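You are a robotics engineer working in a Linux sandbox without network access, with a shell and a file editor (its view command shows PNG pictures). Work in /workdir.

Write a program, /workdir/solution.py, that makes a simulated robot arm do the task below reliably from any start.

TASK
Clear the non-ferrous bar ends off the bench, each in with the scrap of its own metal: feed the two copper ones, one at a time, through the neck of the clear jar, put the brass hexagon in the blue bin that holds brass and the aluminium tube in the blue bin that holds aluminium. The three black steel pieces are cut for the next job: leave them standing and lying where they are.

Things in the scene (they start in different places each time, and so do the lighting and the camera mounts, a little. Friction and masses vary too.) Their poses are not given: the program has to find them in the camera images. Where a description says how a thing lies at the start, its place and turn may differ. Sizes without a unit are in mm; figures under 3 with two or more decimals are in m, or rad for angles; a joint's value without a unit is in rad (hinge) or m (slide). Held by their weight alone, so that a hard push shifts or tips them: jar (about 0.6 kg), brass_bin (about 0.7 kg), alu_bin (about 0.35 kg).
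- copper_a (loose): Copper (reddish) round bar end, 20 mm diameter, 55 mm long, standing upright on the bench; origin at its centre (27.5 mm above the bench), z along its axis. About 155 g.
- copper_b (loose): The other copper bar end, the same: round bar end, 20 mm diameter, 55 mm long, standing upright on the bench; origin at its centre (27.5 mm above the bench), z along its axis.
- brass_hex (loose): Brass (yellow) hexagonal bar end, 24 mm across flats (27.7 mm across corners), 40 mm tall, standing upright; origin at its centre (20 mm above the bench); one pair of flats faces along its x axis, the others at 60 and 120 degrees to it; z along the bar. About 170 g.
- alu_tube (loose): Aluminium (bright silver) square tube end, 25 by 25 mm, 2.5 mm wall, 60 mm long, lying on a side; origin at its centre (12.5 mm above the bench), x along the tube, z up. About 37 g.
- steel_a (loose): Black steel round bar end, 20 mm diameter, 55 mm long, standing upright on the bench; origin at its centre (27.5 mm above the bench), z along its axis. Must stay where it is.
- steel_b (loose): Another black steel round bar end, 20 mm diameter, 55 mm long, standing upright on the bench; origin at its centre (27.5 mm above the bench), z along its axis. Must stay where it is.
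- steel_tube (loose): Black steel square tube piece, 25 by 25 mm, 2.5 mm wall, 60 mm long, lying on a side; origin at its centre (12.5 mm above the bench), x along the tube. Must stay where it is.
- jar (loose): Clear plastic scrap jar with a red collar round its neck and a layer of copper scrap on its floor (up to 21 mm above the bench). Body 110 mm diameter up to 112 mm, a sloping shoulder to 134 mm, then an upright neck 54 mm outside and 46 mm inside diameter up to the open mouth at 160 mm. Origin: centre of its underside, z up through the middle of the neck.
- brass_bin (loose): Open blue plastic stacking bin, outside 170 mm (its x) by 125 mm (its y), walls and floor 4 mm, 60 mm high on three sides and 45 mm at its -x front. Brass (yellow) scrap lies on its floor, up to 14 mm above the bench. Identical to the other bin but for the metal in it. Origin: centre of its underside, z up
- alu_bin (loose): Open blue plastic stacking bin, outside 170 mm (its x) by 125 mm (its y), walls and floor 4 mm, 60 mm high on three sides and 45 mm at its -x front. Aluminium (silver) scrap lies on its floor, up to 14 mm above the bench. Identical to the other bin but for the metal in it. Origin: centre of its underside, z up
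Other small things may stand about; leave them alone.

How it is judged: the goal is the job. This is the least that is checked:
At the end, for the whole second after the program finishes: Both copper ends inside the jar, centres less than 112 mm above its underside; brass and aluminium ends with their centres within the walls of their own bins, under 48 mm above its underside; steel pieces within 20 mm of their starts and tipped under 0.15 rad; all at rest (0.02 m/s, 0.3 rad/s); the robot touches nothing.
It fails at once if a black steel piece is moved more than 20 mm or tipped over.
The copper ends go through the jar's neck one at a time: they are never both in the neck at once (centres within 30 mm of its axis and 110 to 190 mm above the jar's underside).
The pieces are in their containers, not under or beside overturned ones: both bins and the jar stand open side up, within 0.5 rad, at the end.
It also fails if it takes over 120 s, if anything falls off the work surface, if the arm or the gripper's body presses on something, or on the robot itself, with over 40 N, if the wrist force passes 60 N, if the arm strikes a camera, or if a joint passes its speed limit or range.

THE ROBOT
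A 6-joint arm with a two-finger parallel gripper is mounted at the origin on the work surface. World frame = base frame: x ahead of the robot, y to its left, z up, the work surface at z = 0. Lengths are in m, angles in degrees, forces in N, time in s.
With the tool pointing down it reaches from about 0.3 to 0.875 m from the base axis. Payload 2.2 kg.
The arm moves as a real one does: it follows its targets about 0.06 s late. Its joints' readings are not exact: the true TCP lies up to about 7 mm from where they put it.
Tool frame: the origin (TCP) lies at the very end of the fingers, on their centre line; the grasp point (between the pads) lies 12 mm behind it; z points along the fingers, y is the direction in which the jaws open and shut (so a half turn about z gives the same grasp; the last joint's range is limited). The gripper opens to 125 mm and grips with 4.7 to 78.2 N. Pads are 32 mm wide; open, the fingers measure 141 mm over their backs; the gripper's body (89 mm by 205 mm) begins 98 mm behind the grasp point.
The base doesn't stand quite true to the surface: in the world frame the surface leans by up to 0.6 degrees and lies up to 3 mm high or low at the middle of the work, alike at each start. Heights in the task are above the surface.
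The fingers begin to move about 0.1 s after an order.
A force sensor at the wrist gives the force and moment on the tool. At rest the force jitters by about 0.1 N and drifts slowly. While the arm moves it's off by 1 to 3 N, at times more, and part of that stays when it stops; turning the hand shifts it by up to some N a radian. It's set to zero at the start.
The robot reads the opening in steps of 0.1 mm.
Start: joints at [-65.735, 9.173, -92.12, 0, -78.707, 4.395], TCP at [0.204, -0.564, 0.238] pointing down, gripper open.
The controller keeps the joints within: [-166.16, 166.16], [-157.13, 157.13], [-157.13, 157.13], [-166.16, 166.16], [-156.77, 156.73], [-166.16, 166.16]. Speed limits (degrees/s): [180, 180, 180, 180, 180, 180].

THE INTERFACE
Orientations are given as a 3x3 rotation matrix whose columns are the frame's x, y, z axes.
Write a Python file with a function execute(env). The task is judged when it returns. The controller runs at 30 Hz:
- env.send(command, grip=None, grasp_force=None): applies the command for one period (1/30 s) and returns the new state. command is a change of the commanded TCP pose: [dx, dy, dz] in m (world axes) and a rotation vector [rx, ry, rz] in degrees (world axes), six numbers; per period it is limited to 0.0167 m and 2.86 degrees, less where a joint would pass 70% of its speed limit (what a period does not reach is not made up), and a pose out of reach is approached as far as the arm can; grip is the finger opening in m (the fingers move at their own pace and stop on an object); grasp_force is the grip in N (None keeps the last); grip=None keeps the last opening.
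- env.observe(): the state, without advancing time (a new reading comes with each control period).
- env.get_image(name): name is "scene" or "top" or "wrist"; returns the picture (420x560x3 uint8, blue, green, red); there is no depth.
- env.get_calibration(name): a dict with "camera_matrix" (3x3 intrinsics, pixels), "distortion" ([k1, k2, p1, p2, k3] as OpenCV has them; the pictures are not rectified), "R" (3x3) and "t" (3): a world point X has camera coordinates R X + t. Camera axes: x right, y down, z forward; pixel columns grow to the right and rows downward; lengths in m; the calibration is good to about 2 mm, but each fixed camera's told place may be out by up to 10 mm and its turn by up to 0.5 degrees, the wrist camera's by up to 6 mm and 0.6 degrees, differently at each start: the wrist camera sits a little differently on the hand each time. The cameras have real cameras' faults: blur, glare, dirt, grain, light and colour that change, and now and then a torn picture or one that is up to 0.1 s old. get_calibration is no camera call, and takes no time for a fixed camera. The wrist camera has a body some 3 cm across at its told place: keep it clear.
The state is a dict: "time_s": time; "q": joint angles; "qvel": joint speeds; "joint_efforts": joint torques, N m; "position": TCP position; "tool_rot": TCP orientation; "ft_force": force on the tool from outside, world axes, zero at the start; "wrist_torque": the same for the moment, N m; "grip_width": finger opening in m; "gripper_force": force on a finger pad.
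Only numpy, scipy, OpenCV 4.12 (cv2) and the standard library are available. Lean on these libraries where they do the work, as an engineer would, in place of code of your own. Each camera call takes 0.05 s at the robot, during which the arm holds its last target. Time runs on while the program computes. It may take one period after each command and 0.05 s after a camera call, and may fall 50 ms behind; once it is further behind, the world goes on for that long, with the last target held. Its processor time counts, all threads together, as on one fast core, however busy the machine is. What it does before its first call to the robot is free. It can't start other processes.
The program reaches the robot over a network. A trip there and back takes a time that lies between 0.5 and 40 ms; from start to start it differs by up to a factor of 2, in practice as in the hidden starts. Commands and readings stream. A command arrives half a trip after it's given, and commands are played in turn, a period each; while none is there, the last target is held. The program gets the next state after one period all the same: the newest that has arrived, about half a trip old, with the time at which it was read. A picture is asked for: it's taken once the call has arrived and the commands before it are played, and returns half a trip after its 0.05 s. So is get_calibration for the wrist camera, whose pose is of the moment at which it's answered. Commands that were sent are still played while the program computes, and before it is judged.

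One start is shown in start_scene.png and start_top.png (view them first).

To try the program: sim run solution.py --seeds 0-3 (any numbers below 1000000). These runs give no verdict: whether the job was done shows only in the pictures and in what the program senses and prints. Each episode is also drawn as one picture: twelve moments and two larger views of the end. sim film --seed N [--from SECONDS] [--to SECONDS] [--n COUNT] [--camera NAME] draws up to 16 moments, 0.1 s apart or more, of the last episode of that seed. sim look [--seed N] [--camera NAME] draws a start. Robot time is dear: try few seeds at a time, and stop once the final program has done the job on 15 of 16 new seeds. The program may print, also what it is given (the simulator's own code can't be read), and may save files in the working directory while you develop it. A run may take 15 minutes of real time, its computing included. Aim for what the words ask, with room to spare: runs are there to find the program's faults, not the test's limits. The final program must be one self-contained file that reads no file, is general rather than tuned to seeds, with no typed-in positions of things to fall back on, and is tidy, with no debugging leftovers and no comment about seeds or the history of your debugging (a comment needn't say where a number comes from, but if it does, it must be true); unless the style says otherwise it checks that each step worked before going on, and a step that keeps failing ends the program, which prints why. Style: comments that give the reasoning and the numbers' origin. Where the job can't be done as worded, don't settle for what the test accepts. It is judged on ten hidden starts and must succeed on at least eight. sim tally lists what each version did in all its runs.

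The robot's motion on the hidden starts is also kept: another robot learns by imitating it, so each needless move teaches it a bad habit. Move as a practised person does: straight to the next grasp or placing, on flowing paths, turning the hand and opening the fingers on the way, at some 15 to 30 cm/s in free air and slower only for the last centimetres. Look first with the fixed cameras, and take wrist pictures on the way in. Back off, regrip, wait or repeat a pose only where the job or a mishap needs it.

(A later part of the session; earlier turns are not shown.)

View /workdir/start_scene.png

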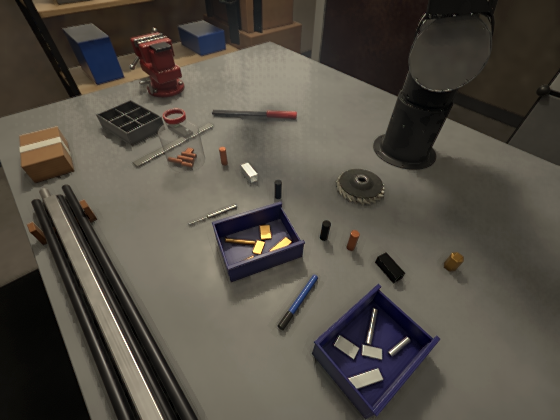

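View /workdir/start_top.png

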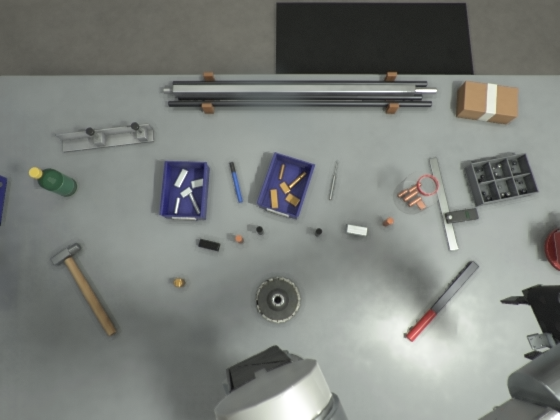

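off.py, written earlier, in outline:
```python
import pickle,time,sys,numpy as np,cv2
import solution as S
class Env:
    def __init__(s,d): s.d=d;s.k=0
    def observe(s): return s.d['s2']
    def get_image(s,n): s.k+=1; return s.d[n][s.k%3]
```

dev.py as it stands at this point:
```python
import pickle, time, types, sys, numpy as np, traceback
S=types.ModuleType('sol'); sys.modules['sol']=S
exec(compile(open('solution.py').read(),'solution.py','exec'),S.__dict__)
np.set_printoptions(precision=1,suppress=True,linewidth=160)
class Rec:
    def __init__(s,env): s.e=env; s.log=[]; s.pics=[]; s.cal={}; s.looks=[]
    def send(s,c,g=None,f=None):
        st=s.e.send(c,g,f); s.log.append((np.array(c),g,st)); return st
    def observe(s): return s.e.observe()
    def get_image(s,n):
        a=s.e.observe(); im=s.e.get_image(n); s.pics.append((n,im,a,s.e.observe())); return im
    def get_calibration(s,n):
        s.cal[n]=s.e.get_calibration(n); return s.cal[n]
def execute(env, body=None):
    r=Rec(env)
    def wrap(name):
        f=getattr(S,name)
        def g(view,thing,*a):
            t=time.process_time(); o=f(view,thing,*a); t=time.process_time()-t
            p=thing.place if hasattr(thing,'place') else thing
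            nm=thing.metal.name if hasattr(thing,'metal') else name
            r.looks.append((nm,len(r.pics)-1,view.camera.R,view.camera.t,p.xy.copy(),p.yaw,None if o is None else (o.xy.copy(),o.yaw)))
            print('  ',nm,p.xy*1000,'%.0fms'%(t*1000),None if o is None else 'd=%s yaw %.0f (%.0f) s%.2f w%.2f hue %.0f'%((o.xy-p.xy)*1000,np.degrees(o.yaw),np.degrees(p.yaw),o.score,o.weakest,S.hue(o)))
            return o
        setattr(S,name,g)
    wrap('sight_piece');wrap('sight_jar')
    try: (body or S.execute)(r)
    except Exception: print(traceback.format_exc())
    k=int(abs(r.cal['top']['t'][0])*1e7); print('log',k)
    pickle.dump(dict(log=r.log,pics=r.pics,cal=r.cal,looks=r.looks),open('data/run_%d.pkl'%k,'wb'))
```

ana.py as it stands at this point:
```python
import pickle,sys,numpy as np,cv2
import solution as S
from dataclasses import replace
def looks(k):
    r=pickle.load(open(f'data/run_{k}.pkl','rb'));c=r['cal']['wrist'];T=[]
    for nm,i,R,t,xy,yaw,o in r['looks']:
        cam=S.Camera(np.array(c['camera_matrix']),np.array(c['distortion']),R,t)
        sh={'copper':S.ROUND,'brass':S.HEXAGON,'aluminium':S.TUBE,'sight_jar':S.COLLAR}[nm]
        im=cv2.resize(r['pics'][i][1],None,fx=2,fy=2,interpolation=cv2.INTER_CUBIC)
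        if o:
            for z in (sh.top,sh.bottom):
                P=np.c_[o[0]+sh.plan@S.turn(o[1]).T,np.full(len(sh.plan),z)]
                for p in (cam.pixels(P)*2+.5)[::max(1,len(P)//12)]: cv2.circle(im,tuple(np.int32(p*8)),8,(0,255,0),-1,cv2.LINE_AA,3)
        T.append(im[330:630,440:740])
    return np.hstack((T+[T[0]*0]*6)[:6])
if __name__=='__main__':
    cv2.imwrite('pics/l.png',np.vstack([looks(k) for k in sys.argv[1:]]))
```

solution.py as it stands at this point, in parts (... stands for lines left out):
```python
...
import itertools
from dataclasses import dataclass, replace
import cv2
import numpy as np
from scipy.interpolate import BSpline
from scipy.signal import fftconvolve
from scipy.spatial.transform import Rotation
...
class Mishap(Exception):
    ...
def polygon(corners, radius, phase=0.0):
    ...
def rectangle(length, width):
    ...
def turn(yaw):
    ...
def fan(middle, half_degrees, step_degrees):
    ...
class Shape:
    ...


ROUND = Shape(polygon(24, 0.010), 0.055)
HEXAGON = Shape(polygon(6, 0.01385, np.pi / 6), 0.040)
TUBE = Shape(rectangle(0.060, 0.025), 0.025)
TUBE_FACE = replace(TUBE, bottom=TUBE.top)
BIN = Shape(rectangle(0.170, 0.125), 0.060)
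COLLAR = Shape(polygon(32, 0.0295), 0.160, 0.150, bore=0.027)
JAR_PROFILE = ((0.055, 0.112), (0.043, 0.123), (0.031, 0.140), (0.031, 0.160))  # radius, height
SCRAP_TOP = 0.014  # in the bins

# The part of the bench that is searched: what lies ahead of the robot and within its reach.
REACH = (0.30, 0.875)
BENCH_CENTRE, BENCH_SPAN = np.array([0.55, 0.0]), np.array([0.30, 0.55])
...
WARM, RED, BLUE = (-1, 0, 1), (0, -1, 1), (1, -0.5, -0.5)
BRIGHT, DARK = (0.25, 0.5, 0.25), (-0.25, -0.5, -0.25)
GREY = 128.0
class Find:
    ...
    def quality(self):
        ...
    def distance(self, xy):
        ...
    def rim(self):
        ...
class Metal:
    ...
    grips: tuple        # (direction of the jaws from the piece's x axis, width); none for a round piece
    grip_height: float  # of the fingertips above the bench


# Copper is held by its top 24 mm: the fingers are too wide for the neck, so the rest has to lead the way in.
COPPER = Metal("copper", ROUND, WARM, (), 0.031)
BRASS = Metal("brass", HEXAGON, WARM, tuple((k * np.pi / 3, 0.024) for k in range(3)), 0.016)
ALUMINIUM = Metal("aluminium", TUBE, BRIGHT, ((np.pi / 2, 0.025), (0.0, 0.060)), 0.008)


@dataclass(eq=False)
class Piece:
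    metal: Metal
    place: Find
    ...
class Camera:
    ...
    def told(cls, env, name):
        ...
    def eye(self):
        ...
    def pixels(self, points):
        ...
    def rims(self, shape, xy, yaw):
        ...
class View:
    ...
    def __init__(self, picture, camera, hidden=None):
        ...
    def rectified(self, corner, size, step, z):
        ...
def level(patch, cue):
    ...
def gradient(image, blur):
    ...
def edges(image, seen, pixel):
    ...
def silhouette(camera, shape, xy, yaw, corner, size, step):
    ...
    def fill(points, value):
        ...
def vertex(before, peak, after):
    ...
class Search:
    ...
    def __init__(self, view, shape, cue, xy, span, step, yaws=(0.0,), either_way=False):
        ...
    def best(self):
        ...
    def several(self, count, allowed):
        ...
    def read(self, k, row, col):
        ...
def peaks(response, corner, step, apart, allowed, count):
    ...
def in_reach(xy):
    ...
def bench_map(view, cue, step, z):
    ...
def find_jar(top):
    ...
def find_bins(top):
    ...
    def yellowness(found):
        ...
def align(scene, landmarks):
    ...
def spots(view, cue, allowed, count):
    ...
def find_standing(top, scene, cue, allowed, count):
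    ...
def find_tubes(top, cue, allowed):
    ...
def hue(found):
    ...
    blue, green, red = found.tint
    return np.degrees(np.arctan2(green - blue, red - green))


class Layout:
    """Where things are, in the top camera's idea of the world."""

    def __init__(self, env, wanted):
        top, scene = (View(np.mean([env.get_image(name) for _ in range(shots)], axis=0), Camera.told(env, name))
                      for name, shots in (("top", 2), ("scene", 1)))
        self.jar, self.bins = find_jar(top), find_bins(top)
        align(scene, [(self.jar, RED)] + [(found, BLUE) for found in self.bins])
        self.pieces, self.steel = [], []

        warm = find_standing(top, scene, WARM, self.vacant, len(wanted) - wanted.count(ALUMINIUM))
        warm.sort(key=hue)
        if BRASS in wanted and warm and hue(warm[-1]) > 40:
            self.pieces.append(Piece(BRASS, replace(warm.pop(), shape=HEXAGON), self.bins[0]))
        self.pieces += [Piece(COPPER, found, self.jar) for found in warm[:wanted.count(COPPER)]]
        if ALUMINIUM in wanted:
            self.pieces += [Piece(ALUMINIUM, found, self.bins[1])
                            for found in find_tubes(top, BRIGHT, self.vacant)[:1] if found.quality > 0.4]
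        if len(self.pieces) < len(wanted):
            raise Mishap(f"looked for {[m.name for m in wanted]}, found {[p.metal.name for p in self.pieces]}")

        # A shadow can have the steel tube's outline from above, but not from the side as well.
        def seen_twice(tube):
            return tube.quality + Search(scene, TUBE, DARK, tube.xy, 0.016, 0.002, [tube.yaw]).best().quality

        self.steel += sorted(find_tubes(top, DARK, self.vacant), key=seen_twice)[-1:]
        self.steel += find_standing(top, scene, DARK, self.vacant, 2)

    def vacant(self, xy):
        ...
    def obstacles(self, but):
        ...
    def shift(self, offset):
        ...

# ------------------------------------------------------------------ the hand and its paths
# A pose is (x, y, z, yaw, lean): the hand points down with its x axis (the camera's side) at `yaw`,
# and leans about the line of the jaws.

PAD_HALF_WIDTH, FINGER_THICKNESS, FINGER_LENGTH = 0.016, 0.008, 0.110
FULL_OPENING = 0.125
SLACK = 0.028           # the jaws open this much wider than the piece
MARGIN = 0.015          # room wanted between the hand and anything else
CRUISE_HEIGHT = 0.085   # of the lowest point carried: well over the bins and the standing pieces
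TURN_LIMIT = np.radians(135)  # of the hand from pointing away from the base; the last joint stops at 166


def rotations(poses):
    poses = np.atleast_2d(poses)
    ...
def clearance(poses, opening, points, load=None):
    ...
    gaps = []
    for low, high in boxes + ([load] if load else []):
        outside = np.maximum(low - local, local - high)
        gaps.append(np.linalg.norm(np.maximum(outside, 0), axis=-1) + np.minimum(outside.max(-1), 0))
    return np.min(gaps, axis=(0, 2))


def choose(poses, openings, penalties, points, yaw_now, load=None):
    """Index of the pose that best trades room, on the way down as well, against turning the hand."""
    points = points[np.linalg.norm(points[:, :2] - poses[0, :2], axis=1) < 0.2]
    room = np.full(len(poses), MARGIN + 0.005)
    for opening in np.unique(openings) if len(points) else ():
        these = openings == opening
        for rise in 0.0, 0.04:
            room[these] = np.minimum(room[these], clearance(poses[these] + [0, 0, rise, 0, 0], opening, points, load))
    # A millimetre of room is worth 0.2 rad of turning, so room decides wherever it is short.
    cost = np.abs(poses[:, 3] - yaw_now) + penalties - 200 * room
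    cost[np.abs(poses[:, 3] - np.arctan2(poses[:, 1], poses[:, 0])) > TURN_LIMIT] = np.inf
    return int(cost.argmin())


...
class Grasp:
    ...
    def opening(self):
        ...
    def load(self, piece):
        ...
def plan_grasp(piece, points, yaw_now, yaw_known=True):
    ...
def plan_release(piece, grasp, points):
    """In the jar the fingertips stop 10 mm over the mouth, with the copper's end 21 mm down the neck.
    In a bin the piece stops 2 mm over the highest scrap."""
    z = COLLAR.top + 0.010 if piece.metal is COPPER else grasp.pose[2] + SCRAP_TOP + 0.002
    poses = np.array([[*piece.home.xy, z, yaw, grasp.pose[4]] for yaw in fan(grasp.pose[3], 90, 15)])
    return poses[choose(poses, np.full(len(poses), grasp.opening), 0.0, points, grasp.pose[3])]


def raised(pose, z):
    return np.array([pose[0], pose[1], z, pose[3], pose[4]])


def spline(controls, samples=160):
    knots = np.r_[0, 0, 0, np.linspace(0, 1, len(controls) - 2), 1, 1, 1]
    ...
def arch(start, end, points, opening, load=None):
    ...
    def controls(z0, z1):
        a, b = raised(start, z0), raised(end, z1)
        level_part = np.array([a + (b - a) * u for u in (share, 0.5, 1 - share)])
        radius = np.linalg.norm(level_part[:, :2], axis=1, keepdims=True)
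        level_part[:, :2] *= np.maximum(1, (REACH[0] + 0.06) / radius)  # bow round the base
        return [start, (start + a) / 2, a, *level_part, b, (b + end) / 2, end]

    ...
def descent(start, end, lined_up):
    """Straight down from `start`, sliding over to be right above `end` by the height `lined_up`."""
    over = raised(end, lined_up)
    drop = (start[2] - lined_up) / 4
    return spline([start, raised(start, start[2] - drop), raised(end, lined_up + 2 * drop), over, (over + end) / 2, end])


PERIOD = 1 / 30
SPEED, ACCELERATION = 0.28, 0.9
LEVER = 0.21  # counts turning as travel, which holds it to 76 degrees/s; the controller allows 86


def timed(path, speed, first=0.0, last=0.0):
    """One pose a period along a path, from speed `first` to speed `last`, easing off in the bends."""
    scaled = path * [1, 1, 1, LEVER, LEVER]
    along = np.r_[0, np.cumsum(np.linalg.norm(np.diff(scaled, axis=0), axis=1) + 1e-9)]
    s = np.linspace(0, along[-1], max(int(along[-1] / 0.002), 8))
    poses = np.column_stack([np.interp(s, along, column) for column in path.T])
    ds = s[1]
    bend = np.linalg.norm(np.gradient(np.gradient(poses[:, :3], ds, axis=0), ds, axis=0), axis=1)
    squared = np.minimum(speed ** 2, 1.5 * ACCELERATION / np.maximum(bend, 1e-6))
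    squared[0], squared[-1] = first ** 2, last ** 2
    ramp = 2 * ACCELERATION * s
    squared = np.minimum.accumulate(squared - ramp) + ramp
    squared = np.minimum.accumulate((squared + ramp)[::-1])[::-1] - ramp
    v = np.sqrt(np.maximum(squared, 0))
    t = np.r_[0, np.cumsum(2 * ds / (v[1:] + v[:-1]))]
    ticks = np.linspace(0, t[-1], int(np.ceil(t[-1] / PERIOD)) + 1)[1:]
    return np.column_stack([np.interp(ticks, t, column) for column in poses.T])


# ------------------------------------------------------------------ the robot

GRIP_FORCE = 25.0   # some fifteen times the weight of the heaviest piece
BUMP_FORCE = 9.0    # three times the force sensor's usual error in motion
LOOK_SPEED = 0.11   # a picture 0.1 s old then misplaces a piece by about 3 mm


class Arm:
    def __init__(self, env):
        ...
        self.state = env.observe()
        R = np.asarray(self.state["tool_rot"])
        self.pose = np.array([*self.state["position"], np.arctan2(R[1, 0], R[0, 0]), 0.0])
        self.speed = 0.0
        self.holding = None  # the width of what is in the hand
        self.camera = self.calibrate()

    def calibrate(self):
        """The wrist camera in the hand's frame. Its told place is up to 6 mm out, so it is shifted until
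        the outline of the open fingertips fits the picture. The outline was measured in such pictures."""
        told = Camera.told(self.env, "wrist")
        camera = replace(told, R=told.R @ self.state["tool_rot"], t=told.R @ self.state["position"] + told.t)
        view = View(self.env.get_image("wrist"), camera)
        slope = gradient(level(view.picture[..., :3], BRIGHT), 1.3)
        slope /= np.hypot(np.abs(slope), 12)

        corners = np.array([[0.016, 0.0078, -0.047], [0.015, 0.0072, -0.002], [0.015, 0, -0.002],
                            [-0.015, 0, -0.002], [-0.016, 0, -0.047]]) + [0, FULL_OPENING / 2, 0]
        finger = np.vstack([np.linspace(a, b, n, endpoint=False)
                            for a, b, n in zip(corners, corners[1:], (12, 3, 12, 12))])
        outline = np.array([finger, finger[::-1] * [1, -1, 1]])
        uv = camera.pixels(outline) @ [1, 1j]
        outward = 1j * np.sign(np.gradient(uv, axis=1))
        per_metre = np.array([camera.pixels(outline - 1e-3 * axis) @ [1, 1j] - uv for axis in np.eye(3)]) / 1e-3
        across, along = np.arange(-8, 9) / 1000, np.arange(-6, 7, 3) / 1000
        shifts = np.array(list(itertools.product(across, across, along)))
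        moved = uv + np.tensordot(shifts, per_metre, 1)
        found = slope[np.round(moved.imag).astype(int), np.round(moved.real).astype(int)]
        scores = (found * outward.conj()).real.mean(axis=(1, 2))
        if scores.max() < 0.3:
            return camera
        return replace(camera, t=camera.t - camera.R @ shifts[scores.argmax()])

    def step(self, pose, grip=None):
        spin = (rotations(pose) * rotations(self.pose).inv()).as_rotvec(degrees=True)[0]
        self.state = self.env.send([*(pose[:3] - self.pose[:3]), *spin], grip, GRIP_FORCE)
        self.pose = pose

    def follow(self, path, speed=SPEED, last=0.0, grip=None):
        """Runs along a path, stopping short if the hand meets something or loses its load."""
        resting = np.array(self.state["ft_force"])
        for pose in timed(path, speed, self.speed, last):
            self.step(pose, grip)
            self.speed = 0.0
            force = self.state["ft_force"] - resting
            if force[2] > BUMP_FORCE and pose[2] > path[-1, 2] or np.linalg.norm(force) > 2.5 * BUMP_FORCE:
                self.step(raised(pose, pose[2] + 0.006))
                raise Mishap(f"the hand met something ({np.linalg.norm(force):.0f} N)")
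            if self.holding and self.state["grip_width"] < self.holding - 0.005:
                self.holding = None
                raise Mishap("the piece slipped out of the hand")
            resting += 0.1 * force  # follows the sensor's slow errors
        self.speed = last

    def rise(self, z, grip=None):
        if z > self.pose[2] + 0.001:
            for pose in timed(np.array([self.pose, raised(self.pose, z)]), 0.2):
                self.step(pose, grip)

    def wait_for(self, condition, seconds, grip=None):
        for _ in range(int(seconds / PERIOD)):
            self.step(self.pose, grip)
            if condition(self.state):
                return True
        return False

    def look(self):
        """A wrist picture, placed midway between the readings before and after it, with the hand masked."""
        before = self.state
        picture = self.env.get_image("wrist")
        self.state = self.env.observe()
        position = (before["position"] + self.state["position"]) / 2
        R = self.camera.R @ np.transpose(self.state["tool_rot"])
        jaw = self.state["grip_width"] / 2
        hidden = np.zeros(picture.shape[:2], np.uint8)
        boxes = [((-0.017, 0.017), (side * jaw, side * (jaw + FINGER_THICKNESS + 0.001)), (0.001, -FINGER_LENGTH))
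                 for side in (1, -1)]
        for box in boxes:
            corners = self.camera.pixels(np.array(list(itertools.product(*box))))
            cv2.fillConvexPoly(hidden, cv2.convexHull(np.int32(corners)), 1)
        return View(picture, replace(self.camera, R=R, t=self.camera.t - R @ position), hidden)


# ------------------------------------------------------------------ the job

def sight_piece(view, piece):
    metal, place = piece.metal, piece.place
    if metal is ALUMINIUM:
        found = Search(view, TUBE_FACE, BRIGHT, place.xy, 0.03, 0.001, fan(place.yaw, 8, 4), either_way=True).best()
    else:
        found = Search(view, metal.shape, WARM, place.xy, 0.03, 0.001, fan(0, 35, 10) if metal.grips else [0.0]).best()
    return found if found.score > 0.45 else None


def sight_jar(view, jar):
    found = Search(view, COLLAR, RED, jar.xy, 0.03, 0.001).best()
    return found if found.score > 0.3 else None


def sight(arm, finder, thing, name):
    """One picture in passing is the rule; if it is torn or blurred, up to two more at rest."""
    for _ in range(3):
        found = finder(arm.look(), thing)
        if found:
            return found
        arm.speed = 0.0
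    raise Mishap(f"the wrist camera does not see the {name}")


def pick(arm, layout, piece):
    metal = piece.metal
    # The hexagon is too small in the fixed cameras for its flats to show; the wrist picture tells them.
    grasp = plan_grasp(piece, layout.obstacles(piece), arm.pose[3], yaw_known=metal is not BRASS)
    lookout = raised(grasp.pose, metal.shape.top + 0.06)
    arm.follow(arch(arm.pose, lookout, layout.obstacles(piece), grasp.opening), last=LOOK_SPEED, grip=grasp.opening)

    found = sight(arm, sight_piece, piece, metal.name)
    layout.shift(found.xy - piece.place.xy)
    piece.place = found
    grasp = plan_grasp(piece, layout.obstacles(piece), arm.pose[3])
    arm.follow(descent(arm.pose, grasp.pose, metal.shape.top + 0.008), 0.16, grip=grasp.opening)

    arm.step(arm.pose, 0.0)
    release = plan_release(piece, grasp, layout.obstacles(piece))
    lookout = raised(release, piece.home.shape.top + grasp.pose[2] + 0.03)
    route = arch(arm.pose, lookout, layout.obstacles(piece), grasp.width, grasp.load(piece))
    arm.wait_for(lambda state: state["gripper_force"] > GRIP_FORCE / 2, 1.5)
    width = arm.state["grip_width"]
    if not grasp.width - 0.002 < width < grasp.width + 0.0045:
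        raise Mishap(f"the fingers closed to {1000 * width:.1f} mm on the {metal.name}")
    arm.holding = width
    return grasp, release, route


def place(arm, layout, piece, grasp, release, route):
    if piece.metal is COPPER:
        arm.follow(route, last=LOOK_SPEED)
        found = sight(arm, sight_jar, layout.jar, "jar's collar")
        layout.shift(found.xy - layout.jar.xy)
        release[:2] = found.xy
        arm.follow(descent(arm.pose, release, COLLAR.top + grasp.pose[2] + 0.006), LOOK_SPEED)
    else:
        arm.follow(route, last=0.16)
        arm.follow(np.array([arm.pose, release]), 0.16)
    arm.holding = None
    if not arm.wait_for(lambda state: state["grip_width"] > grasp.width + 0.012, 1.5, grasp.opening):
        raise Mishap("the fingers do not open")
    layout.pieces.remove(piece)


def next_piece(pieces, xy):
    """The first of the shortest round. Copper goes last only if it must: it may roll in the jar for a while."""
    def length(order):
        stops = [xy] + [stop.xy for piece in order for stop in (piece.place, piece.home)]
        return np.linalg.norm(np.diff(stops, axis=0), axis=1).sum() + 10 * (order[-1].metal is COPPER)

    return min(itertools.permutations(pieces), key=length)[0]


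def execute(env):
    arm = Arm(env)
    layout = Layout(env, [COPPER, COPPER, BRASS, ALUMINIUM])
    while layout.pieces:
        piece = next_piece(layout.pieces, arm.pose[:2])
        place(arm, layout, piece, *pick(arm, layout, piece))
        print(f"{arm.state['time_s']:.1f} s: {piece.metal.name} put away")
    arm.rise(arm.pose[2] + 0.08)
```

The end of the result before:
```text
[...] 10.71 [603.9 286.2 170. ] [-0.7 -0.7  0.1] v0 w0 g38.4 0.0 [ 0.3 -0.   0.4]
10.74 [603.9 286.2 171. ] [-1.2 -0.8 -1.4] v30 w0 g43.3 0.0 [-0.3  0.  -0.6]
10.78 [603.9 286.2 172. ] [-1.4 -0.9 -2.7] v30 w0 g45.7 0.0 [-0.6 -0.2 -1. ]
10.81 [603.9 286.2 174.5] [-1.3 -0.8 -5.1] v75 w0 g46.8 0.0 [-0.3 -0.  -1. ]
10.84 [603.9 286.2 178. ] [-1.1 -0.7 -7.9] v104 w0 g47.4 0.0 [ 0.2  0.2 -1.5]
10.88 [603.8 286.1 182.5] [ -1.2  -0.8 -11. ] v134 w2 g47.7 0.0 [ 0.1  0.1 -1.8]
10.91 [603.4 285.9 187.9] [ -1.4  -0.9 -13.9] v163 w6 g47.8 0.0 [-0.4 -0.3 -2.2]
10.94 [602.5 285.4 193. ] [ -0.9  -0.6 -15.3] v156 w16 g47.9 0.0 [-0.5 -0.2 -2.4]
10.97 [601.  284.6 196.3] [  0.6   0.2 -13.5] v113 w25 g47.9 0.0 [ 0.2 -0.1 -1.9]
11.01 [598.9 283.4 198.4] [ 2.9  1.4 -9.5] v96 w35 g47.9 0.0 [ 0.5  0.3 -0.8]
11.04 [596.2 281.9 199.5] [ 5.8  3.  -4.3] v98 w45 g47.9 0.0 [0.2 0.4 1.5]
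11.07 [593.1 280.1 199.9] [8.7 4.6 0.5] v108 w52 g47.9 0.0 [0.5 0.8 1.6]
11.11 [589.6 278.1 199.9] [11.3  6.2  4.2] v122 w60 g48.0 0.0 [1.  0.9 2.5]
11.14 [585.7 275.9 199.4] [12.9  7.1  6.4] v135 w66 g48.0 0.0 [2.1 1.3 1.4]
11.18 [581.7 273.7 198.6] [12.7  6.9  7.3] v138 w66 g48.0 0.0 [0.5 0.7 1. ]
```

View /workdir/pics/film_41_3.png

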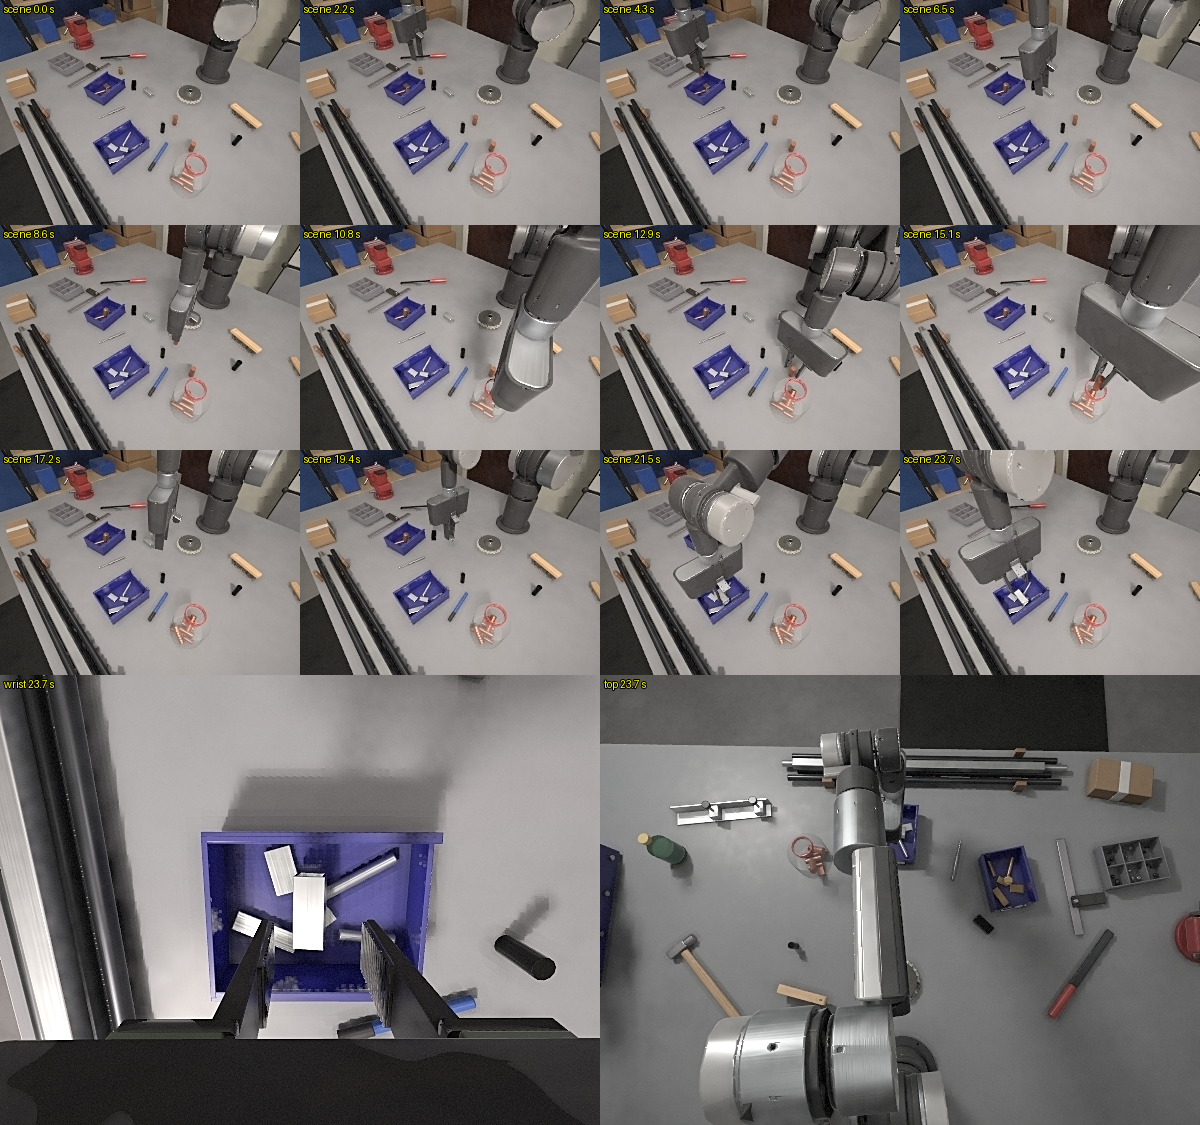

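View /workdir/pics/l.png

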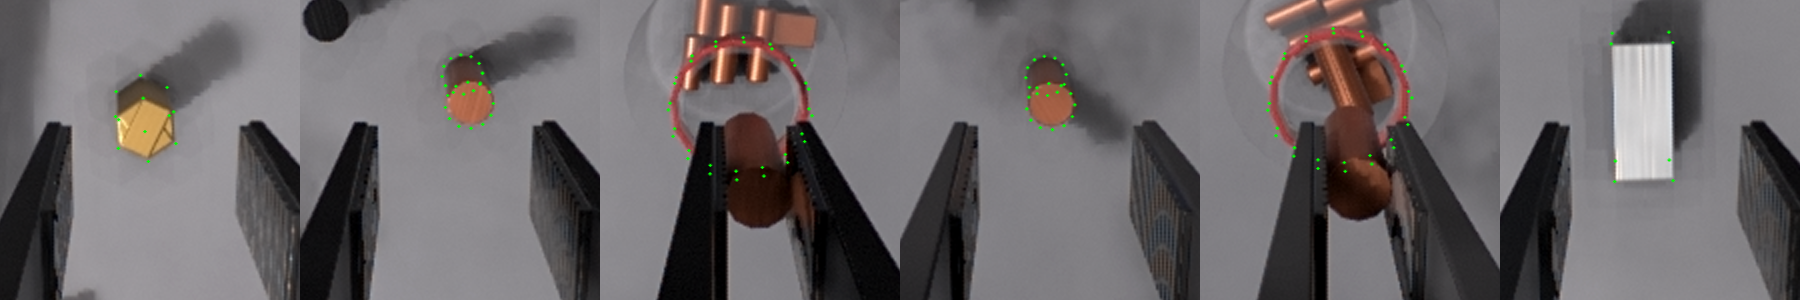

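```bash
cd /workdir; cat > touch.py <<'E'
import types,sys,numpy as np
S=types.ModuleType('sol'); sys.modules['sol']=S
exec(compile(open('solution.py').read(),'solution.py','exec'),S.__dict__)
def execute(env):
    a=S.Arm(env);L=S.Layout(env,[S.COPPER,S.COPPER,S.BRASS,S.ALUMINIUM]);pts=L.obstacles(None)
    for c in ((.43,-.35),(.56,-.1),(.41,.05),(.42,.35)):
        G=np.array([[c[0]+i*.01,c[1]+j*.01] for i in range(-4,2) for j in range(-8,9)])
        d=np.linalg.norm(G[:,None]-pts[None,:,:2],axis=2).min(1); dj=np.linalg.norm(G-L.jar.xy,axis=1)-.11
        xy=G[np.minimum(d,dj).argmax()]
        p=np.array([*xy,.1,a.pose[3],0]);a.follow(S.arch(a.pose,p,pts,.02),last=.15,grip=.01)
        a.follow(np.array([p,S.raised(p,.02)]))
        F=[]
        for _ in range(9): a.step(a.pose);F.append(a.state['ft_force'][2])
        f0=np.mean(F[-4:]);z=[]
        while a.pose[2]>-.015 and a.state['ft_force'][2]-f0<3: a.step(S.raised(a.pose,a.pose[2]-.0006))
        print(np.round(xy,3),'z read %.1f cmd %.1f f %.1f'%(a.state['position'][2]*1000,a.pose[2]*1000,a.state['ft_force'][2]-f0))
        a.rise(.03)
E
sim run touch.py --seeds 5-7
```

```text
seed 5: ran (18.36 s, 0.32 s of it while the program computed)
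  peaks (forces smoothed over 0.04 s; joint_speed as a share of its limit): {'wrist_N': 14.68, 'joint_speed': 0.24}
  printed:
    [ 0.39 -0.43] z read -6.2 cmd -8.8 f 13.5
    [ 0.57 -0.14] z read 4.8 cmd 2.6 f 6.6
    [ 0.37 -0.01] z read -3.5 cmd -5.2 f 7.5
    [0.38 0.37] z read -2.2 cmd -4.0 f 17.5
seed 6: ran (18.78 s, 0.28 s of it while the program computed)
  peaks (forces smoothed over 0.04 s; joint_speed as a share of its limit): {'wrist_N': 20.02, 'joint_speed': 0.24}
  printed:
    [ 0.41 -0.43] z read -6.1 cmd -8.2 f 7.4
    [ 0.54 -0.15] z read -4.0 cmd -7.0 f 8.4
    [ 0.37 -0.03] z read -3.5 cmd -5.8 f 3.3
    [0.38 0.33] z read -2.2 cmd -5.2 f 7.5
seed 7: ran (18.44 s, 0.3 s of it while the program computed)
  peaks (forces smoothed over 0.04 s; joint_speed as a share of its limit): {'wrist_N': 17.44, 'joint_speed': 0.21}
  printed:
    [ 0.43 -0.29] z read -5.1 cmd -7.0 f 16.3
    [ 0.57 -0.12] z read 3.1 cmd 0.8 f 4.1
    [0.37 0.07] z read -3.1 cmd -5.2 f 9.9
    [0.38 0.43] z read -2.1 cmd -4.0 f 17.7
seed 5 drawn, picture: /workdir/pics/film_44_5.png
seed 6 drawn, picture: /workdir/pics/film_44_6.png
seed 7 drawn, picture: /workdir/pics/film_44_7.png
3 run
```

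```bash
cd /workdir; python3 - <<'E'
s=open('solution.py').read()
def rep(a,b):
    global s
    assert s.count(a)==1,(a,s.count(a)); s=s.replace(a,b)
def between(a,b,new):
    global s
    i=s.index(a); j=s.index(b,i) if b else len(s); s=s[:i]+new+s[j:]

rep("(0.0, 0.060)), 0.008)","(0.0, 0.060)), 0.010)")
rep("COLLAR = Shape(polygon(32, 0.0295), 0.160, 0.150, bore=0.027)","COLLAR = Shape(polygon(32, 0.0295), 0.160, 0.150, bore=0.027)  # its thickness and depth are from pictures")
rep('''    def __init__(self, env, wanted):
        top, scene = (View(np.mean([env.get_image(name) for _ in range(shots)], axis=0), Camera.told(env, name))
                      for name, shots in (("top", 2), ("scene", 1)))
''','''    def __init__(self, env, wanted, cameras=("top", "scene")):
        top, scene = (View(np.mean([env.get_image(name) for _ in range(shots)], axis=0), Camera.told(env, name))
                      for name, shots in zip(cameras, (2, 1)))
''')
rep('''SLACK = 0.028           # the jaws open this much wider than the piece
''','''SLACKS = (0.028, 0.018)  # how much wider than the piece the jaws open: as a rule, and in a tight spot
''')
between("def choose(","def raised(",'''def choose(poses, openings, penalties, points, yaw_now):
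    """Index of the pose that best trades room, on the way down as well, against turning the hand."""
    points = points[np.linalg.norm(points[:, :2] - poses[0, :2], axis=1) < 0.16]
    usable = np.abs(poses[:, 3] - np.arctan2(poses[:, 1], poses[:, 0])) < TURN_LIMIT
    room = np.full(len(poses), MARGIN + 0.003)
    for opening in np.unique(openings[usable]) if len(points) else ():
        these = usable & (openings == opening)
        for rise in 0.0, 0.04:
            room[these] = np.minimum(room[these], clearance(poses[these] + [0, 0, rise, 0, 0], opening, points))
    # A millimetre of room is worth 0.2 rad of turning, so room decides wherever it is short.
    cost = np.abs(poses[:, 3] - yaw_now) + penalties - 200 * room
    return int(np.where(usable, cost, np.inf).argmin())


@dataclass
class Grasp:
    pose: np.ndarray
    width: float
    opening: float
    load: tuple  # the box that the piece fills in the hand's frame, below the fingertips


def plan_grasp(piece, points, yaw_now, yaw_known=True):
    """The tube leaves the hand little choice of yaw, so beside the jar, which is taller than the fingers
    are long, the hand may have to take it by its ends or lean away. Both cost extra."""
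    metal, place = piece.metal, piece.place
    radius = np.linalg.norm(metal.shape.plan[0])
    if metal.grips and yaw_known:
        grips = [(place.yaw + jaws + np.pi / 2 + k * np.pi, width) for jaws, width in metal.grips for k in range(-3, 2)]
    else:
        grips = [(yaw, metal.grips[0][1] if metal.grips else 2 * radius) for yaw in fan(yaw_now, 120, 15)]
    leans = fan(0, 24, 12) if metal is ALUMINIUM else [0.0]
    yaw, width, lean, slack = np.array([(*grip, a, b) for grip in grips for a in leans for b in SLACKS]).T
    z = metal.grip_height + PAD_HALF_WIDTH * np.abs(np.sin(lean))  # leaning dips one corner of the pads
    poses = np.c_[np.tile(place.xy, (len(z), 1)), z, yaw, lean]
    penalties = 4 * np.abs(lean) + 1.8 * (width > width.min()) + 0.8 * (slack < SLACKS[0])
    i = choose(poses, width + slack, penalties, points, yaw_now)
    overhang = z[i] + radius * abs(np.sin(lean[i]))
    return Grasp(poses[i], width[i], width[i] + slack[i], ((-radius, -width[i] / 2, 0), (radius, width[i] / 2, overhang)))


def plan_release(piece, grasp, points):
    """In the jar the fingertips stop 10 mm over the mouth, with the copper's end 21 mm down the neck.
    In a bin the piece stops 4 mm over the highest scrap."""
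    z = COLLAR.top + 0.010 if piece.metal is COPPER else grasp.load[1][2] + SCRAP_TOP + 0.004
    poses = np.array([[*piece.home.xy, z, yaw, 0.0] for yaw in fan(grasp.pose[3], 120, 15)])
    return poses[choose(poses, np.full(len(poses), grasp.opening), 0.0, points, grasp.pose[3])]


''')
rep("SPEED, ACCELERATION = 0.28, 0.9","SPEED, ACCELERATION = 0.28, 0.8")
rep("1.5 * ACCELERATION / np","1.3 * ACCELERATION / np")
between("GRIP_FORCE =","    def calibrate",'''GRIP_FORCE = 20.0   # twelve times the heaviest piece's weight, yet a piece that jams slips before the wrist's 60 N
BUMP_FORCE = 10.0   # three times the force sensor's usual error in motion
LOOK_SPEED = 0.09   # a picture 0.1 s old then misplaces a piece by under 3 mm
FINGER_DELAY = 3    # periods


def bench_level(position):
    """The bench's height in the arm's own readings, as measured by touching it with the fingertips."""
    return np.array([0.0, 0.0, -0.0036 + 0.005 * position[1]])


class Arm:
    """Keeps the commanded pose, with heights counted from the bench."""

    def __init__(self, env):
        self.env = env
        self.state = env.observe()
        position, R = self.state["position"], self.state["tool_rot"]
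        self.pose = np.array([*(position - bench_level(position)), np.arctan2(R[1][0], R[0][0]), 0.0])
        self.speed = 0.0
        self.holding = None  # the width of what is in the hand
        self.camera = self.calibrate()

''')
between("    def step(self","    def wait_for",'''    def step(self, pose, grip=None):
        shift = pose[:3] + bench_level(pose) - self.pose[:3] - bench_level(self.pose)
        spin = (rotations(pose) * rotations(self.pose).inv()).as_rotvec(degrees=True)[0]
        self.state = self.env.send([*shift, *spin], grip, GRIP_FORCE)
        self.pose = pose

    def follow(self, path, speed=SPEED, last=0.0, grip=None, then_close=False):
        """Runs along a path, stopping short if the hand meets something or loses its load."""
        poses, self.speed = timed(path, speed, self.speed, last), 0.0
        resting = np.array(self.state["ft_force"])
        for k, pose in enumerate(poses):
            self.step(pose, 0.0 if then_close and k >= len(poses) - FINGER_DELAY else grip)
            force = self.state["ft_force"] - resting
            if force[2] > BUMP_FORCE or np.linalg.norm(force) > 2 * BUMP_FORCE:
                self.step(raised(pose, pose[2] + 0.012))  # the target is already past the point of contact
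                raise Mishap(f"the hand met something ({np.linalg.norm(force):.0f} N)")
            if self.holding and self.state["grip_width"] < self.holding - 0.006:
                self.holding = None
                raise Mishap("the piece slipped out of the hand")
            resting += 0.1 * force  # follows the sensor's slow errors
        self.speed = last

    def rise(self, height):
        self.speed = 0.0
        for pose in timed(np.array([self.pose, raised(self.pose, self.pose[2] + height)]), 0.18):
            self.step(pose)

''')
between("    def look(self","        jaw = self.state",'''    def look(self):
        """A wrist picture, placed midway between the readings before and after it, with the fingers masked."""
        before = self.state
        picture = self.env.get_image("wrist")
        self.state = self.env.observe()
        position = (before["position"] + self.state["position"]) / 2 - bench_level(self.pose)
        R = self.camera.R @ np.transpose(self.state["tool_rot"])
''')
between("def sight_piece",None,'''def sight_piece(view, piece):
    metal, place = piece.metal, piece.place
    if metal is ALUMINIUM:  # from close by its face may mirror something darker than the bench
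        found = Search(view, TUBE_FACE, BRIGHT, place.xy, 0.03, 0.001, fan(place.yaw, 8, 4), either_way=True).best()
    else:
        found = Search(view, metal.shape, WARM, place.xy, 0.03, 0.001, fan(0, 35, 10) if metal.grips else [0.0]).best()
    return found if found.score > 0.45 else None


def sight_home(view, piece):
    """The fingers and their load hide a third or more of the container's rim, hence the low score asked."""
    home = piece.home
    cue, step = (RED, 0.001) if piece.metal is COPPER else (BLUE, 0.002)
    found = Search(view, home.shape, cue, home.xy, 0.03, step, [home.yaw]).best()
    return found if found.score > 0.25 else None


def sight(arm, layout, finder, piece):
    """One picture in passing is the rule. If it fails, one at rest, in case it was torn or blurred; then
    one from a little way off, in case dirt or glare lies on that part of the lens."""
    found = finder(arm.look(), piece)
    if not found:
        arm.speed = 0.0
        arm.wait_for(lambda state: np.abs(state["qvel"]).max() < 2, 0.3)
        found = finder(arm.look(), piece)
    if not found:
        aside = np.array([arm.pose + [0.06 * np.cos(a), 0.06 * np.sin(a), 0.04, 0, 0]
                          for a in fan(arm.pose[3] + np.pi, 60, 30)])
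        room = clearance(aside, arm.state["grip_width"], layout.obstacles(piece))
        arm.follow(np.array([arm.pose, aside[room.argmax()]]), 0.15)
        found = finder(arm.look(), piece)
    if not found:
        raise Mishap(f"the wrist camera does not see the {'jar' if arm.holding else piece.metal.name}")
    return found


def pick(arm, layout, piece):
    metal = piece.metal
    # The hexagon is too small in the fixed cameras for its flats to show; the wrist picture tells them.
    grasp = plan_grasp(piece, layout.obstacles(piece), arm.pose[3], yaw_known=metal is not BRASS)
    lookout = raised(grasp.pose, metal.shape.top + 0.06)
    arm.follow(arch(arm.pose, lookout, layout.obstacles(piece), grasp.opening), last=LOOK_SPEED, grip=grasp.opening)

    found = sight(arm, layout, sight_piece, piece)
    layout.shift(found.xy - piece.place.xy)
    piece.place = found
    grasp = plan_grasp(piece, layout.obstacles(piece), arm.pose[3])
    arm.follow(descent(arm.pose, grasp.pose, metal.shape.top + 0.012), 0.14, grip=grasp.opening, then_close=True)

    arm.wait_for(lambda state: state["gripper_force"] > GRIP_FORCE / 2, 1.0)
    width = arm.state["grip_width"]
    if not grasp.width - 0.002 < width < grasp.width + 0.0045:  # the hexagon may be held across its corners
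        arm.wait_for(lambda state: state["grip_width"] > grasp.opening - 0.004, 1.0, grasp.opening)
        raise Mishap(f"the fingers closed to {1000 * width:.1f} mm on the {metal.name}")
    arm.holding = width
    return grasp


def lower_in(arm, layout, piece, grasp):
    """Carries the piece into its container, and checks in a picture that it is there."""
    points = layout.obstacles(piece)
    release = plan_release(piece, grasp, points)
    if piece.metal is COPPER:
        entering = COLLAR.top + grasp.pose[2]  # the hand's height when the copper's end is at the mouth
        arm.follow(arch(arm.pose, raised(release, entering + 0.03), points, grasp.width, grasp.load), last=LOOK_SPEED)
        layout.shift(sight(arm, layout, sight_home, piece).xy - piece.home.xy)
        release[:2] = piece.home.xy
        arm.follow(descent(arm.pose, release, entering + 0.008), LOOK_SPEED)
    else:
        arm.follow(arch(arm.pose, release, points, grasp.width, grasp.load))

    # The neck leaves the copper 13 mm each way; a bin leaves the tube 26 mm. If the picture shows no
    # rim at all, it is enough that the hand came all the way down without meeting anything.
    found = sight_home(arm.look(), piece)
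    if found and np.linalg.norm(found.xy - release[:2]) > (0.013 if piece.metal is COPPER else 0.026):
        layout.shift(found.xy - piece.home.xy)
        raise Mishap(f"the {piece.metal.name} is not in the middle of its container")


def put_away(arm, layout, piece, grasp):
    for _ in range(TRIES):
        try:
            lower_in(arm, layout, piece, grasp)
            break
        except Mishap as mishap:
            if not arm.holding:
                raise
            print(f"{mishap}; lifting to try again")
            arm.rise(0.04)
    else:
        raise Mishap(f"the {piece.metal.name} will not go into its container")
    if not arm.wait_for(lambda state: state["grip_width"] > grasp.width + 0.008, 1.0, grasp.opening):
        raise Mishap("the fingers do not open")
    arm.holding = None


def next_piece(pieces, xy):
    """The first of the shortest round. Copper goes last only if it must: it may roll in the jar for a while."""
    def length(order):
        stops = [xy] + [stop.xy for piece in order for stop in (piece.place, piece.home)]
        return np.linalg.norm(np.diff(stops, axis=0), axis=1).sum() + 10 * (order[-1].metal is COPPER)

    return min(itertools.permutations(pieces), key=length)[0]


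def stand_back(arm, parked):
    """Takes the arm out of the fixed cameras' way, over the top of the jar."""
    if not np.allclose(arm.pose, parked):
        over = raised(arm.pose, max(arm.pose[2], parked[2]))
        arm.rise(0.03)
        arm.follow(spline([arm.pose, raised(over, over[2] - 0.02), over, over, *bowed(over, parked, (0.25, 0.5, 0.75)), parked]))


def execute(env):
    arm = Arm(env)
    parked = arm.pose
    wanted = [COPPER, COPPER, BRASS, ALUMINIUM]
    # After a mishap things may have moved, so each new try begins with a fresh look at the bench.
    # On the third the scene camera takes the lead, in case the top one is being misled.
    for cameras in ("top", "scene"), ("top", "scene"), ("scene", "top"), ("top", "scene"):
        try:
            stand_back(arm, parked)
            layout = Layout(env, wanted, cameras)
            while layout.pieces:
                piece = next_piece(layout.pieces, arm.pose[:2])
                put_away(arm, layout, piece, pick(arm, layout, piece))
                layout.pieces.remove(piece)
                wanted.remove(piece.metal)
                print(f"{arm.state['time_s']:.1f} s: {piece.metal.name} put away")
            arm.rise(0.12)
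            return
        except Mishap as mishap:
            print(f"{arm.state['time_s']:.1f} s: {mishap}")
            if arm.holding:
                break
    print(f"Giving up; not put away: {', '.join(metal.name for metal in wanted)}")
''')
rep('''        level_part = np.array([a + (b - a) * u for u in (share, 0.5, 1 - share)])
        radius = np.linalg.norm(level_part[:, :2], axis=1, keepdims=True)
        level_part[:, :2] *= np.maximum(1, (REACH[0] + 0.06) / radius)  # bow round the base
        return [start, (start + a) / 2, a, *level_part, b, (b + end) / 2, end]
''','''        return [start, (start + a) / 2, a, *bowed(a, b, (share, 0.5, 1 - share)), b, (b + end) / 2, end]
''')
rep('''def arch(''','''def bowed(a, b, shares):
    """Poses part of the way from a to b, pushed outwards where the straight line passes too near the base."""
    poses = np.array([a + (b - a) * share for share in shares])
    poses[:, :2] *= np.maximum(1, (REACH[0] + 0.06) / np.linalg.norm(poses[:, :2], axis=1, keepdims=True))
    return poses


def arch(''')
rep("# ------------------------------------------------------------------ the job\n","# ------------------------------------------------------------------ the job\n\nTRIES = 3\n\n")
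open('solution.py','w').write(s)

d=open('dev.py').read()
d=d.replace("p=thing.place if hasattr(thing,'place') else thing","p=thing.place if name=='sight_piece' else thing.home")
d=d.replace("nm=thing.metal.name if hasattr(thing,'metal') else name","nm=thing.metal.name if name=='sight_piece' else ('jar' if thing.metal is S.COPPER else 'bin')")
d=d.replace("wrap('sight_jar')","wrap('sight_home')")
open('dev.py','w').write(d)
a=open('ana.py').read()
a=a.replace("'sight_jar':S.COLLAR","'jar':S.COLLAR,'bin':S.BIN").replace("T.append(im[330:630,440:740])","T.append(cv2.resize(im[80:760,240:920],(190,190),interpolation=cv2.INTER_AREA) if nm=='bin' else cv2.resize(im[350:630,450:730],(190,190),interpolation=cv2.INTER_AREA))").replace("*6)[:6]","*10)[:10]").replace(",8,(0,255,0)",",40 if nm=='bin' else 12,(0,255,0)")
open('ana.py','w').write(a)
E
cat > off2.py <<'E'
from off import *
W=[S.COPPER,S.COPPER,S.BRASS,S.ALUMINIUM]
ok=0
for i,d in enumerate(D):
    e=Env(d);L=S.Layout(e,W)
    try:
        M=S.Layout(e,W,('scene','top'))
        err=max([min(np.linalg.norm(p.place.xy-q.place.xy)+np.linalg.norm(p.home.xy-q.home.xy)*.3 for q in M.pieces if q.metal is p.metal) for p in L.pieces]);sw='%.0f'%(err*1000)
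    except S.Mishap as m: sw=str(m)[:20]
    pose=np.array([.205,-.564,.244,-1.22,0]);out=[];T=0;tm=0
    while L.pieces:
        p=S.next_piece(L.pieces,pose[:2]);pts=L.obstacles(p);t=time.process_time()
        g=S.plan_grasp(p,pts,pose[3]);a=S.arch(pose,S.raised(g.pose,p.metal.shape.top+.06),pts,g.opening);t1=time.process_time()
        r=S.plan_release(p,g,pts);b=S.arch(g.pose,S.raised(r,.221) if p.metal is S.COPPER else r,pts,g.width,g.load);tm=max(tm,t1-t,time.process_time()-t1)
        out.append('%s t%+.0f l%.0f o%.0f r%.0f|%.0f,%.0f z%.0f,%.0f'%(p.metal.name[0],np.degrees(g.pose[3]-pose[3]),np.degrees(g.pose[4]),g.opening*1000,1000*S.clearance(g.pose[None],g.opening,pts)[0],1000*S.clearance(a,g.opening,pts).min(),1000*S.clearance(b,g.width,pts,g.load).min(),a[:,2].max()*1000,b[:,2].max()*1000))
        pose=r;L.pieces.remove(p)
    print(i,sw,'%.0fms'%(tm*1000),'  '.join(out))
E
python3 off2.py
```

```text
0 27 14ms b t-20 l0 o52 r23|46,21 z244,101  c t+0 l0 o48 r38|39,35 z134,239  c t+0 l0 o48 r61|10,35 z199,239  a t-46 l0 o53 r61|10,24 z199,95
1 246 11ms a t+16 l0 o53 r22|55,22 z244,95  c t+0 l0 o48 r19|31,31 z134,241  c t+0 l0 o48 r28|10,33 z198,238  b t+24 l0 o52 r34|10,25 z197,101
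2 looked for ['copper' 28ms b t-20 l0 o52 r50|64,25 z244,101  c t+0 l0 o48 r26|29,28 z136,237  c t+90 l0 o48 r27|10,19 z200,264  a t+87 l0 o53 r50|10,25 z199,95
3 149 14ms a t-53 l24 o53 r27|26,21 z244,115  c t+0 l0 o48 r47|36,34 z134,240  c t+0 l0 o48 r39|10,21 z197,237  b t+3 l0 o52 r59|10,25 z198,101
4 10 11ms c t+0 l0 o48 r64|85,35 z244,238  c t+0 l0 o48 r28|10,35 z200,239  b t-20 l0 o52 r77|10,25 z197,101  a t+25 l0 o53 r46|32,25 z106,95
5 17 30ms c t+0 l0 o48 r29|67,19 z244,237  c t+0 l0 o48 r46|10,29 z197,264  a t-38 l0 o53 r57|10,24 z199,95  b t+2 l0 o52 r70|34,25 z120,101
6 12 12ms c t+0 l0 o48 r23|59,35 z244,241  c t+0 l0 o48 r110|10,25 z197,237  b t-20 l0 o52 r106|10,25 z198,101  a t+36 l0 o53 r25|29,25 z106,95
7 271 26ms b t-20 l0 o52 r110|162,25 z244,101  c t+0 l0 o48 r43|32,24 z135,237  c t+15 l0 o48 r29|10,29 z197,264  a t+42 l0 o53 r60|10,25 z199,95
8 631 178ms c t+0 l0 o48 r27|72,15 z244,237  c t+0 l0 o48 r21|10,17 z197,237  b t-20 l0 o52 r45|10,25 z197,101  a t+138 l0 o53 r21|30,21 z106,221
9 looked for ['copper' 29ms a t+24 l0 o88 r39|76,16 z244,95  c t-15 l0 o48 r20|31,28 z134,238  c t+0 l0 o48 r31|10,17 z197,264  b t-14 l0 o52 r39|10,25 z196,101
10 9 17ms c t+15 l0 o48 r23|64,23 z244,240  c t+0 l0 o48 r34|10,20 z197,237  b t+25 l0 o52 r18|10,25 z197,101  a t-88 l0 o53 r61|26,22 z106,95
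11 17 14ms c t+0 l0 o48 r36|70,35 z244,239  c t+0 l0 o48 r79|10,29 z198,237  b t-20 l0 o52 r40|10,25 z199,101  a t+150 l0 o53 r37|28,23 z106,95
12 26 18ms c t+0 l0 o48 r54|71,26 z244,237  b t-20 l0 o52 r34|10,25 z196,101  c t+0 l0 o48 r47|37,35 z134,240  a t+2 l0 o53 r61|10,25 z198,95
13 90 19ms a t+75 l0 o53 r50|56,25 z244,95  c t+0 l0 o48 r54|28,28 z134,238  c t+0 l0 o48 r103|10,28 z198,237  b t+25 l0 o52 r38|10,25 z198,101
14 11 21ms b t-20 l0 o52 r41|85,25 z244,101  c t+0 l0 o48 r23|39,35 z134,239  c t-30 l0 o48 r25|10,17 z200,264  a t+46 l0 o53 r57|10,25 z196,95
15 336 15ms c t+0 l0 o48 r64|110,31 z244,238  b t+40 l0 o52 r16|10,24 z197,101  c t+0 l0 o48 r36|26,34 z134,239  a t+15 l0 o53 r132|10,25 z197,95
16 22 15ms c t+0 l0 o48 r34|95,33 z244,238  a t+5 l0 o53 r29|10,23 z195,95  c t+0 l0 o48 r73|35,34 z134,241  b t-25 l0 o52 r37|10,25 z198,101
17 27 11ms c t+0 l0 o48 r20|58,34 z244,240  a t-66 l0 o53 r53|10,22 z196,95  c t+0 l0 o48 r103|33,30 z134,238  b t+1 l0 o52 r43|10,25 z196,101
18 4 16ms b t-20 l0 o52 r23|77,25 z244,101  c t+0 l0 o48 r55|38,35 z134,239  c t+0 l0 o48 r22|10,17 z197,237  a t+65 l0 o53 r66|10,24 z198,95
19 39 29ms c t+0 l0 o48 r25|65,33 z244,238  c t+30 l0 o48 r21|10,21 z200,264  a t-24 l0 o53 r54|10,24 z198,95  b t-26 l0 o52 r54|35,25 z120,101
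20 8 17ms c t+0 l0 o48 r83|107,35 z244,239  b t-20 l0 o52 r25|10,25 z196,101  c t+15 l0 o48 r79|38,34 z134,240  a t-36 l0 o53 r63|10,23 z197,95
21 89 72ms a t-41 l0 o53 r56|87,15 z244,157  c t+15 l0 o48 r21|28,24 z134,240  c t+15 l0 o48 r21|10,21 z200,264  b t-9 l0 o52 r14|10,25 z198,101
22 looked for ['copper' 13ms c t+0 l0 o48 r36|66,33 z244,238  b t-20 l0 o52 r43|10,25 z196,101  c t+0 l0 o48 r41|37,35 z134,239  a t+89 l0 o53 r57|10,25 z197,95
23 28 16ms b t-20 l0 o52 r44|63,25 z244,101  c t+0 l0 o48 r61|38,35 z134,239  c t+0 l0 o48 r83|10,28 z198,237  a t+29 l0 o53 r50|10,22 z196,95
24 looked for ['copper' 19ms a t+14 l0 o53 r52|60,24 z244,95  c t+0 l0 o48 r35|27,33 z134,238  c t+0 l0 o48 r65|10,26 z197,237  b t+26 l0 o52 r27|10,25 z200,101
25 400 17ms b t-20 l0 o52 r40|85,24 z244,101  c t+30 l0 o38 r18|41,27 z134,241  c t+0 l0 o48 r82|10,34 z199,238  a t-28 l0 o53 r113|10,24 z197,95
26 11 59ms c t+45 l0 o48 r18|31,19 z244,266  a t+3 l0 o43 r19|10,24 z197,95  c t+0 l0 o48 r50|26,34 z134,239  b t-8 l0 o52 r38|10,25 z196,101
27 30 54ms c t+0 l0 o48 r108|146,31 z244,238  c t+75 l0 o48 r19|10,19 z200,266  b t+25 l0 o52 r67|10,25 z199,101  a t-54 l0 o53 r58|25,25 z108,95
28 11 17ms c t+0 l0 o48 r70|97,35 z244,240  c t-15 l0 o48 r21|10,24 z197,264  b t+55 l0 o52 r31|10,24 z199,101  a t+34 l0 o53 r20|26,25 z106,95
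29 17 15ms c t+0 l0 o48 r29|94,35 z244,241  b t+40 l0 o52 r27|10,25 z198,101  c t+0 l0 o48 r18|27,32 z134,240  a t+3 l0 o53 r8|10,10 z197,95
30 25 18ms b t+40 l0 o52 r37|69,25 z244,101  c t+0 l0 o48 r69|28,34 z134,241  c t+0 l0 o48 r65|10,34 z200,239  a t-57 l0 o53 r38|10,24 z200,95
31 27 16ms b t-20 l0 o52 r67|81,25 z244,101  c t+0 l0 o48 r74|37,35 z134,240  c t+0 l0 o48 r25|10,35 z199,238  a t-17 l0 o53 r64|10,25 z196,95
32 25 15ms a t+30 l0 o53 r50|59,23 z244,95  c t+0 l0 o48 r40|30,32 z134,238  c t+0 l0 o48 r33|10,20 z197,237  b t+10 l0 o52 r68|10,25 z197,101
33 14 14ms a t+68 l0 o53 r36|47,24 z244,95  c t+45 l0 o48 r20|29,23 z134,239  c t+0 l0 o48 r72|10,32 z198,238  b t-13 l0 o52 r77|10,25 z199,101
34 10 16ms c t+0 l0 o48 r49|74,35 z244,240  c t+15 l0 o48 r31|10,26 z197,264  a t-1 l0 o53 r48|10,25 z197,95  b t+25 l0 o52 r56|28,25 z121,101
35 16 12ms c t+60 l0 o48 r19|58,22 z244,239  a t+34 l0 o53 r43|10,24 z197,95  c t+0 l0 o48 r88|26,33 z134,238  b t-55 l0 o52 r26|10,25 z199,101
36 17 15ms c t-15 l0 o48 r19|92,19 z244,237  a t+7 l0 o53 r64|10,24 z196,95  c t+0 l0 o48 r44|36,34 z134,239  b t-12 l0 o52 r19|10,19 z199,101
37 11 10ms b t-20 l0 o52 r67|91,25 z244,101  c t+0 l0 o48 r30|36,35 z134,241  c t+0 l0 o48 r69|10,33 z198,238  a t+136 l0 o53 r26|10,17 z195,95
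38 303 115ms b t-20 l0 o52 r29|63,18 z244,200  c t+15 l0 o48 r17|37,31 z134,240  c t+0 l0 o48 r94|10,34 z200,240  a t+80 l0 o53 r44|10,25 z195,95
39 15 10ms c t+0 l0 o48 r32|95,32 z244,238  c t+0 l0 o48 r26|10,17 z197,237  a t+89 l0 o53 r48|10,25 z198,95  b t+11 l0 o52 r118|24,25 z120,101
```

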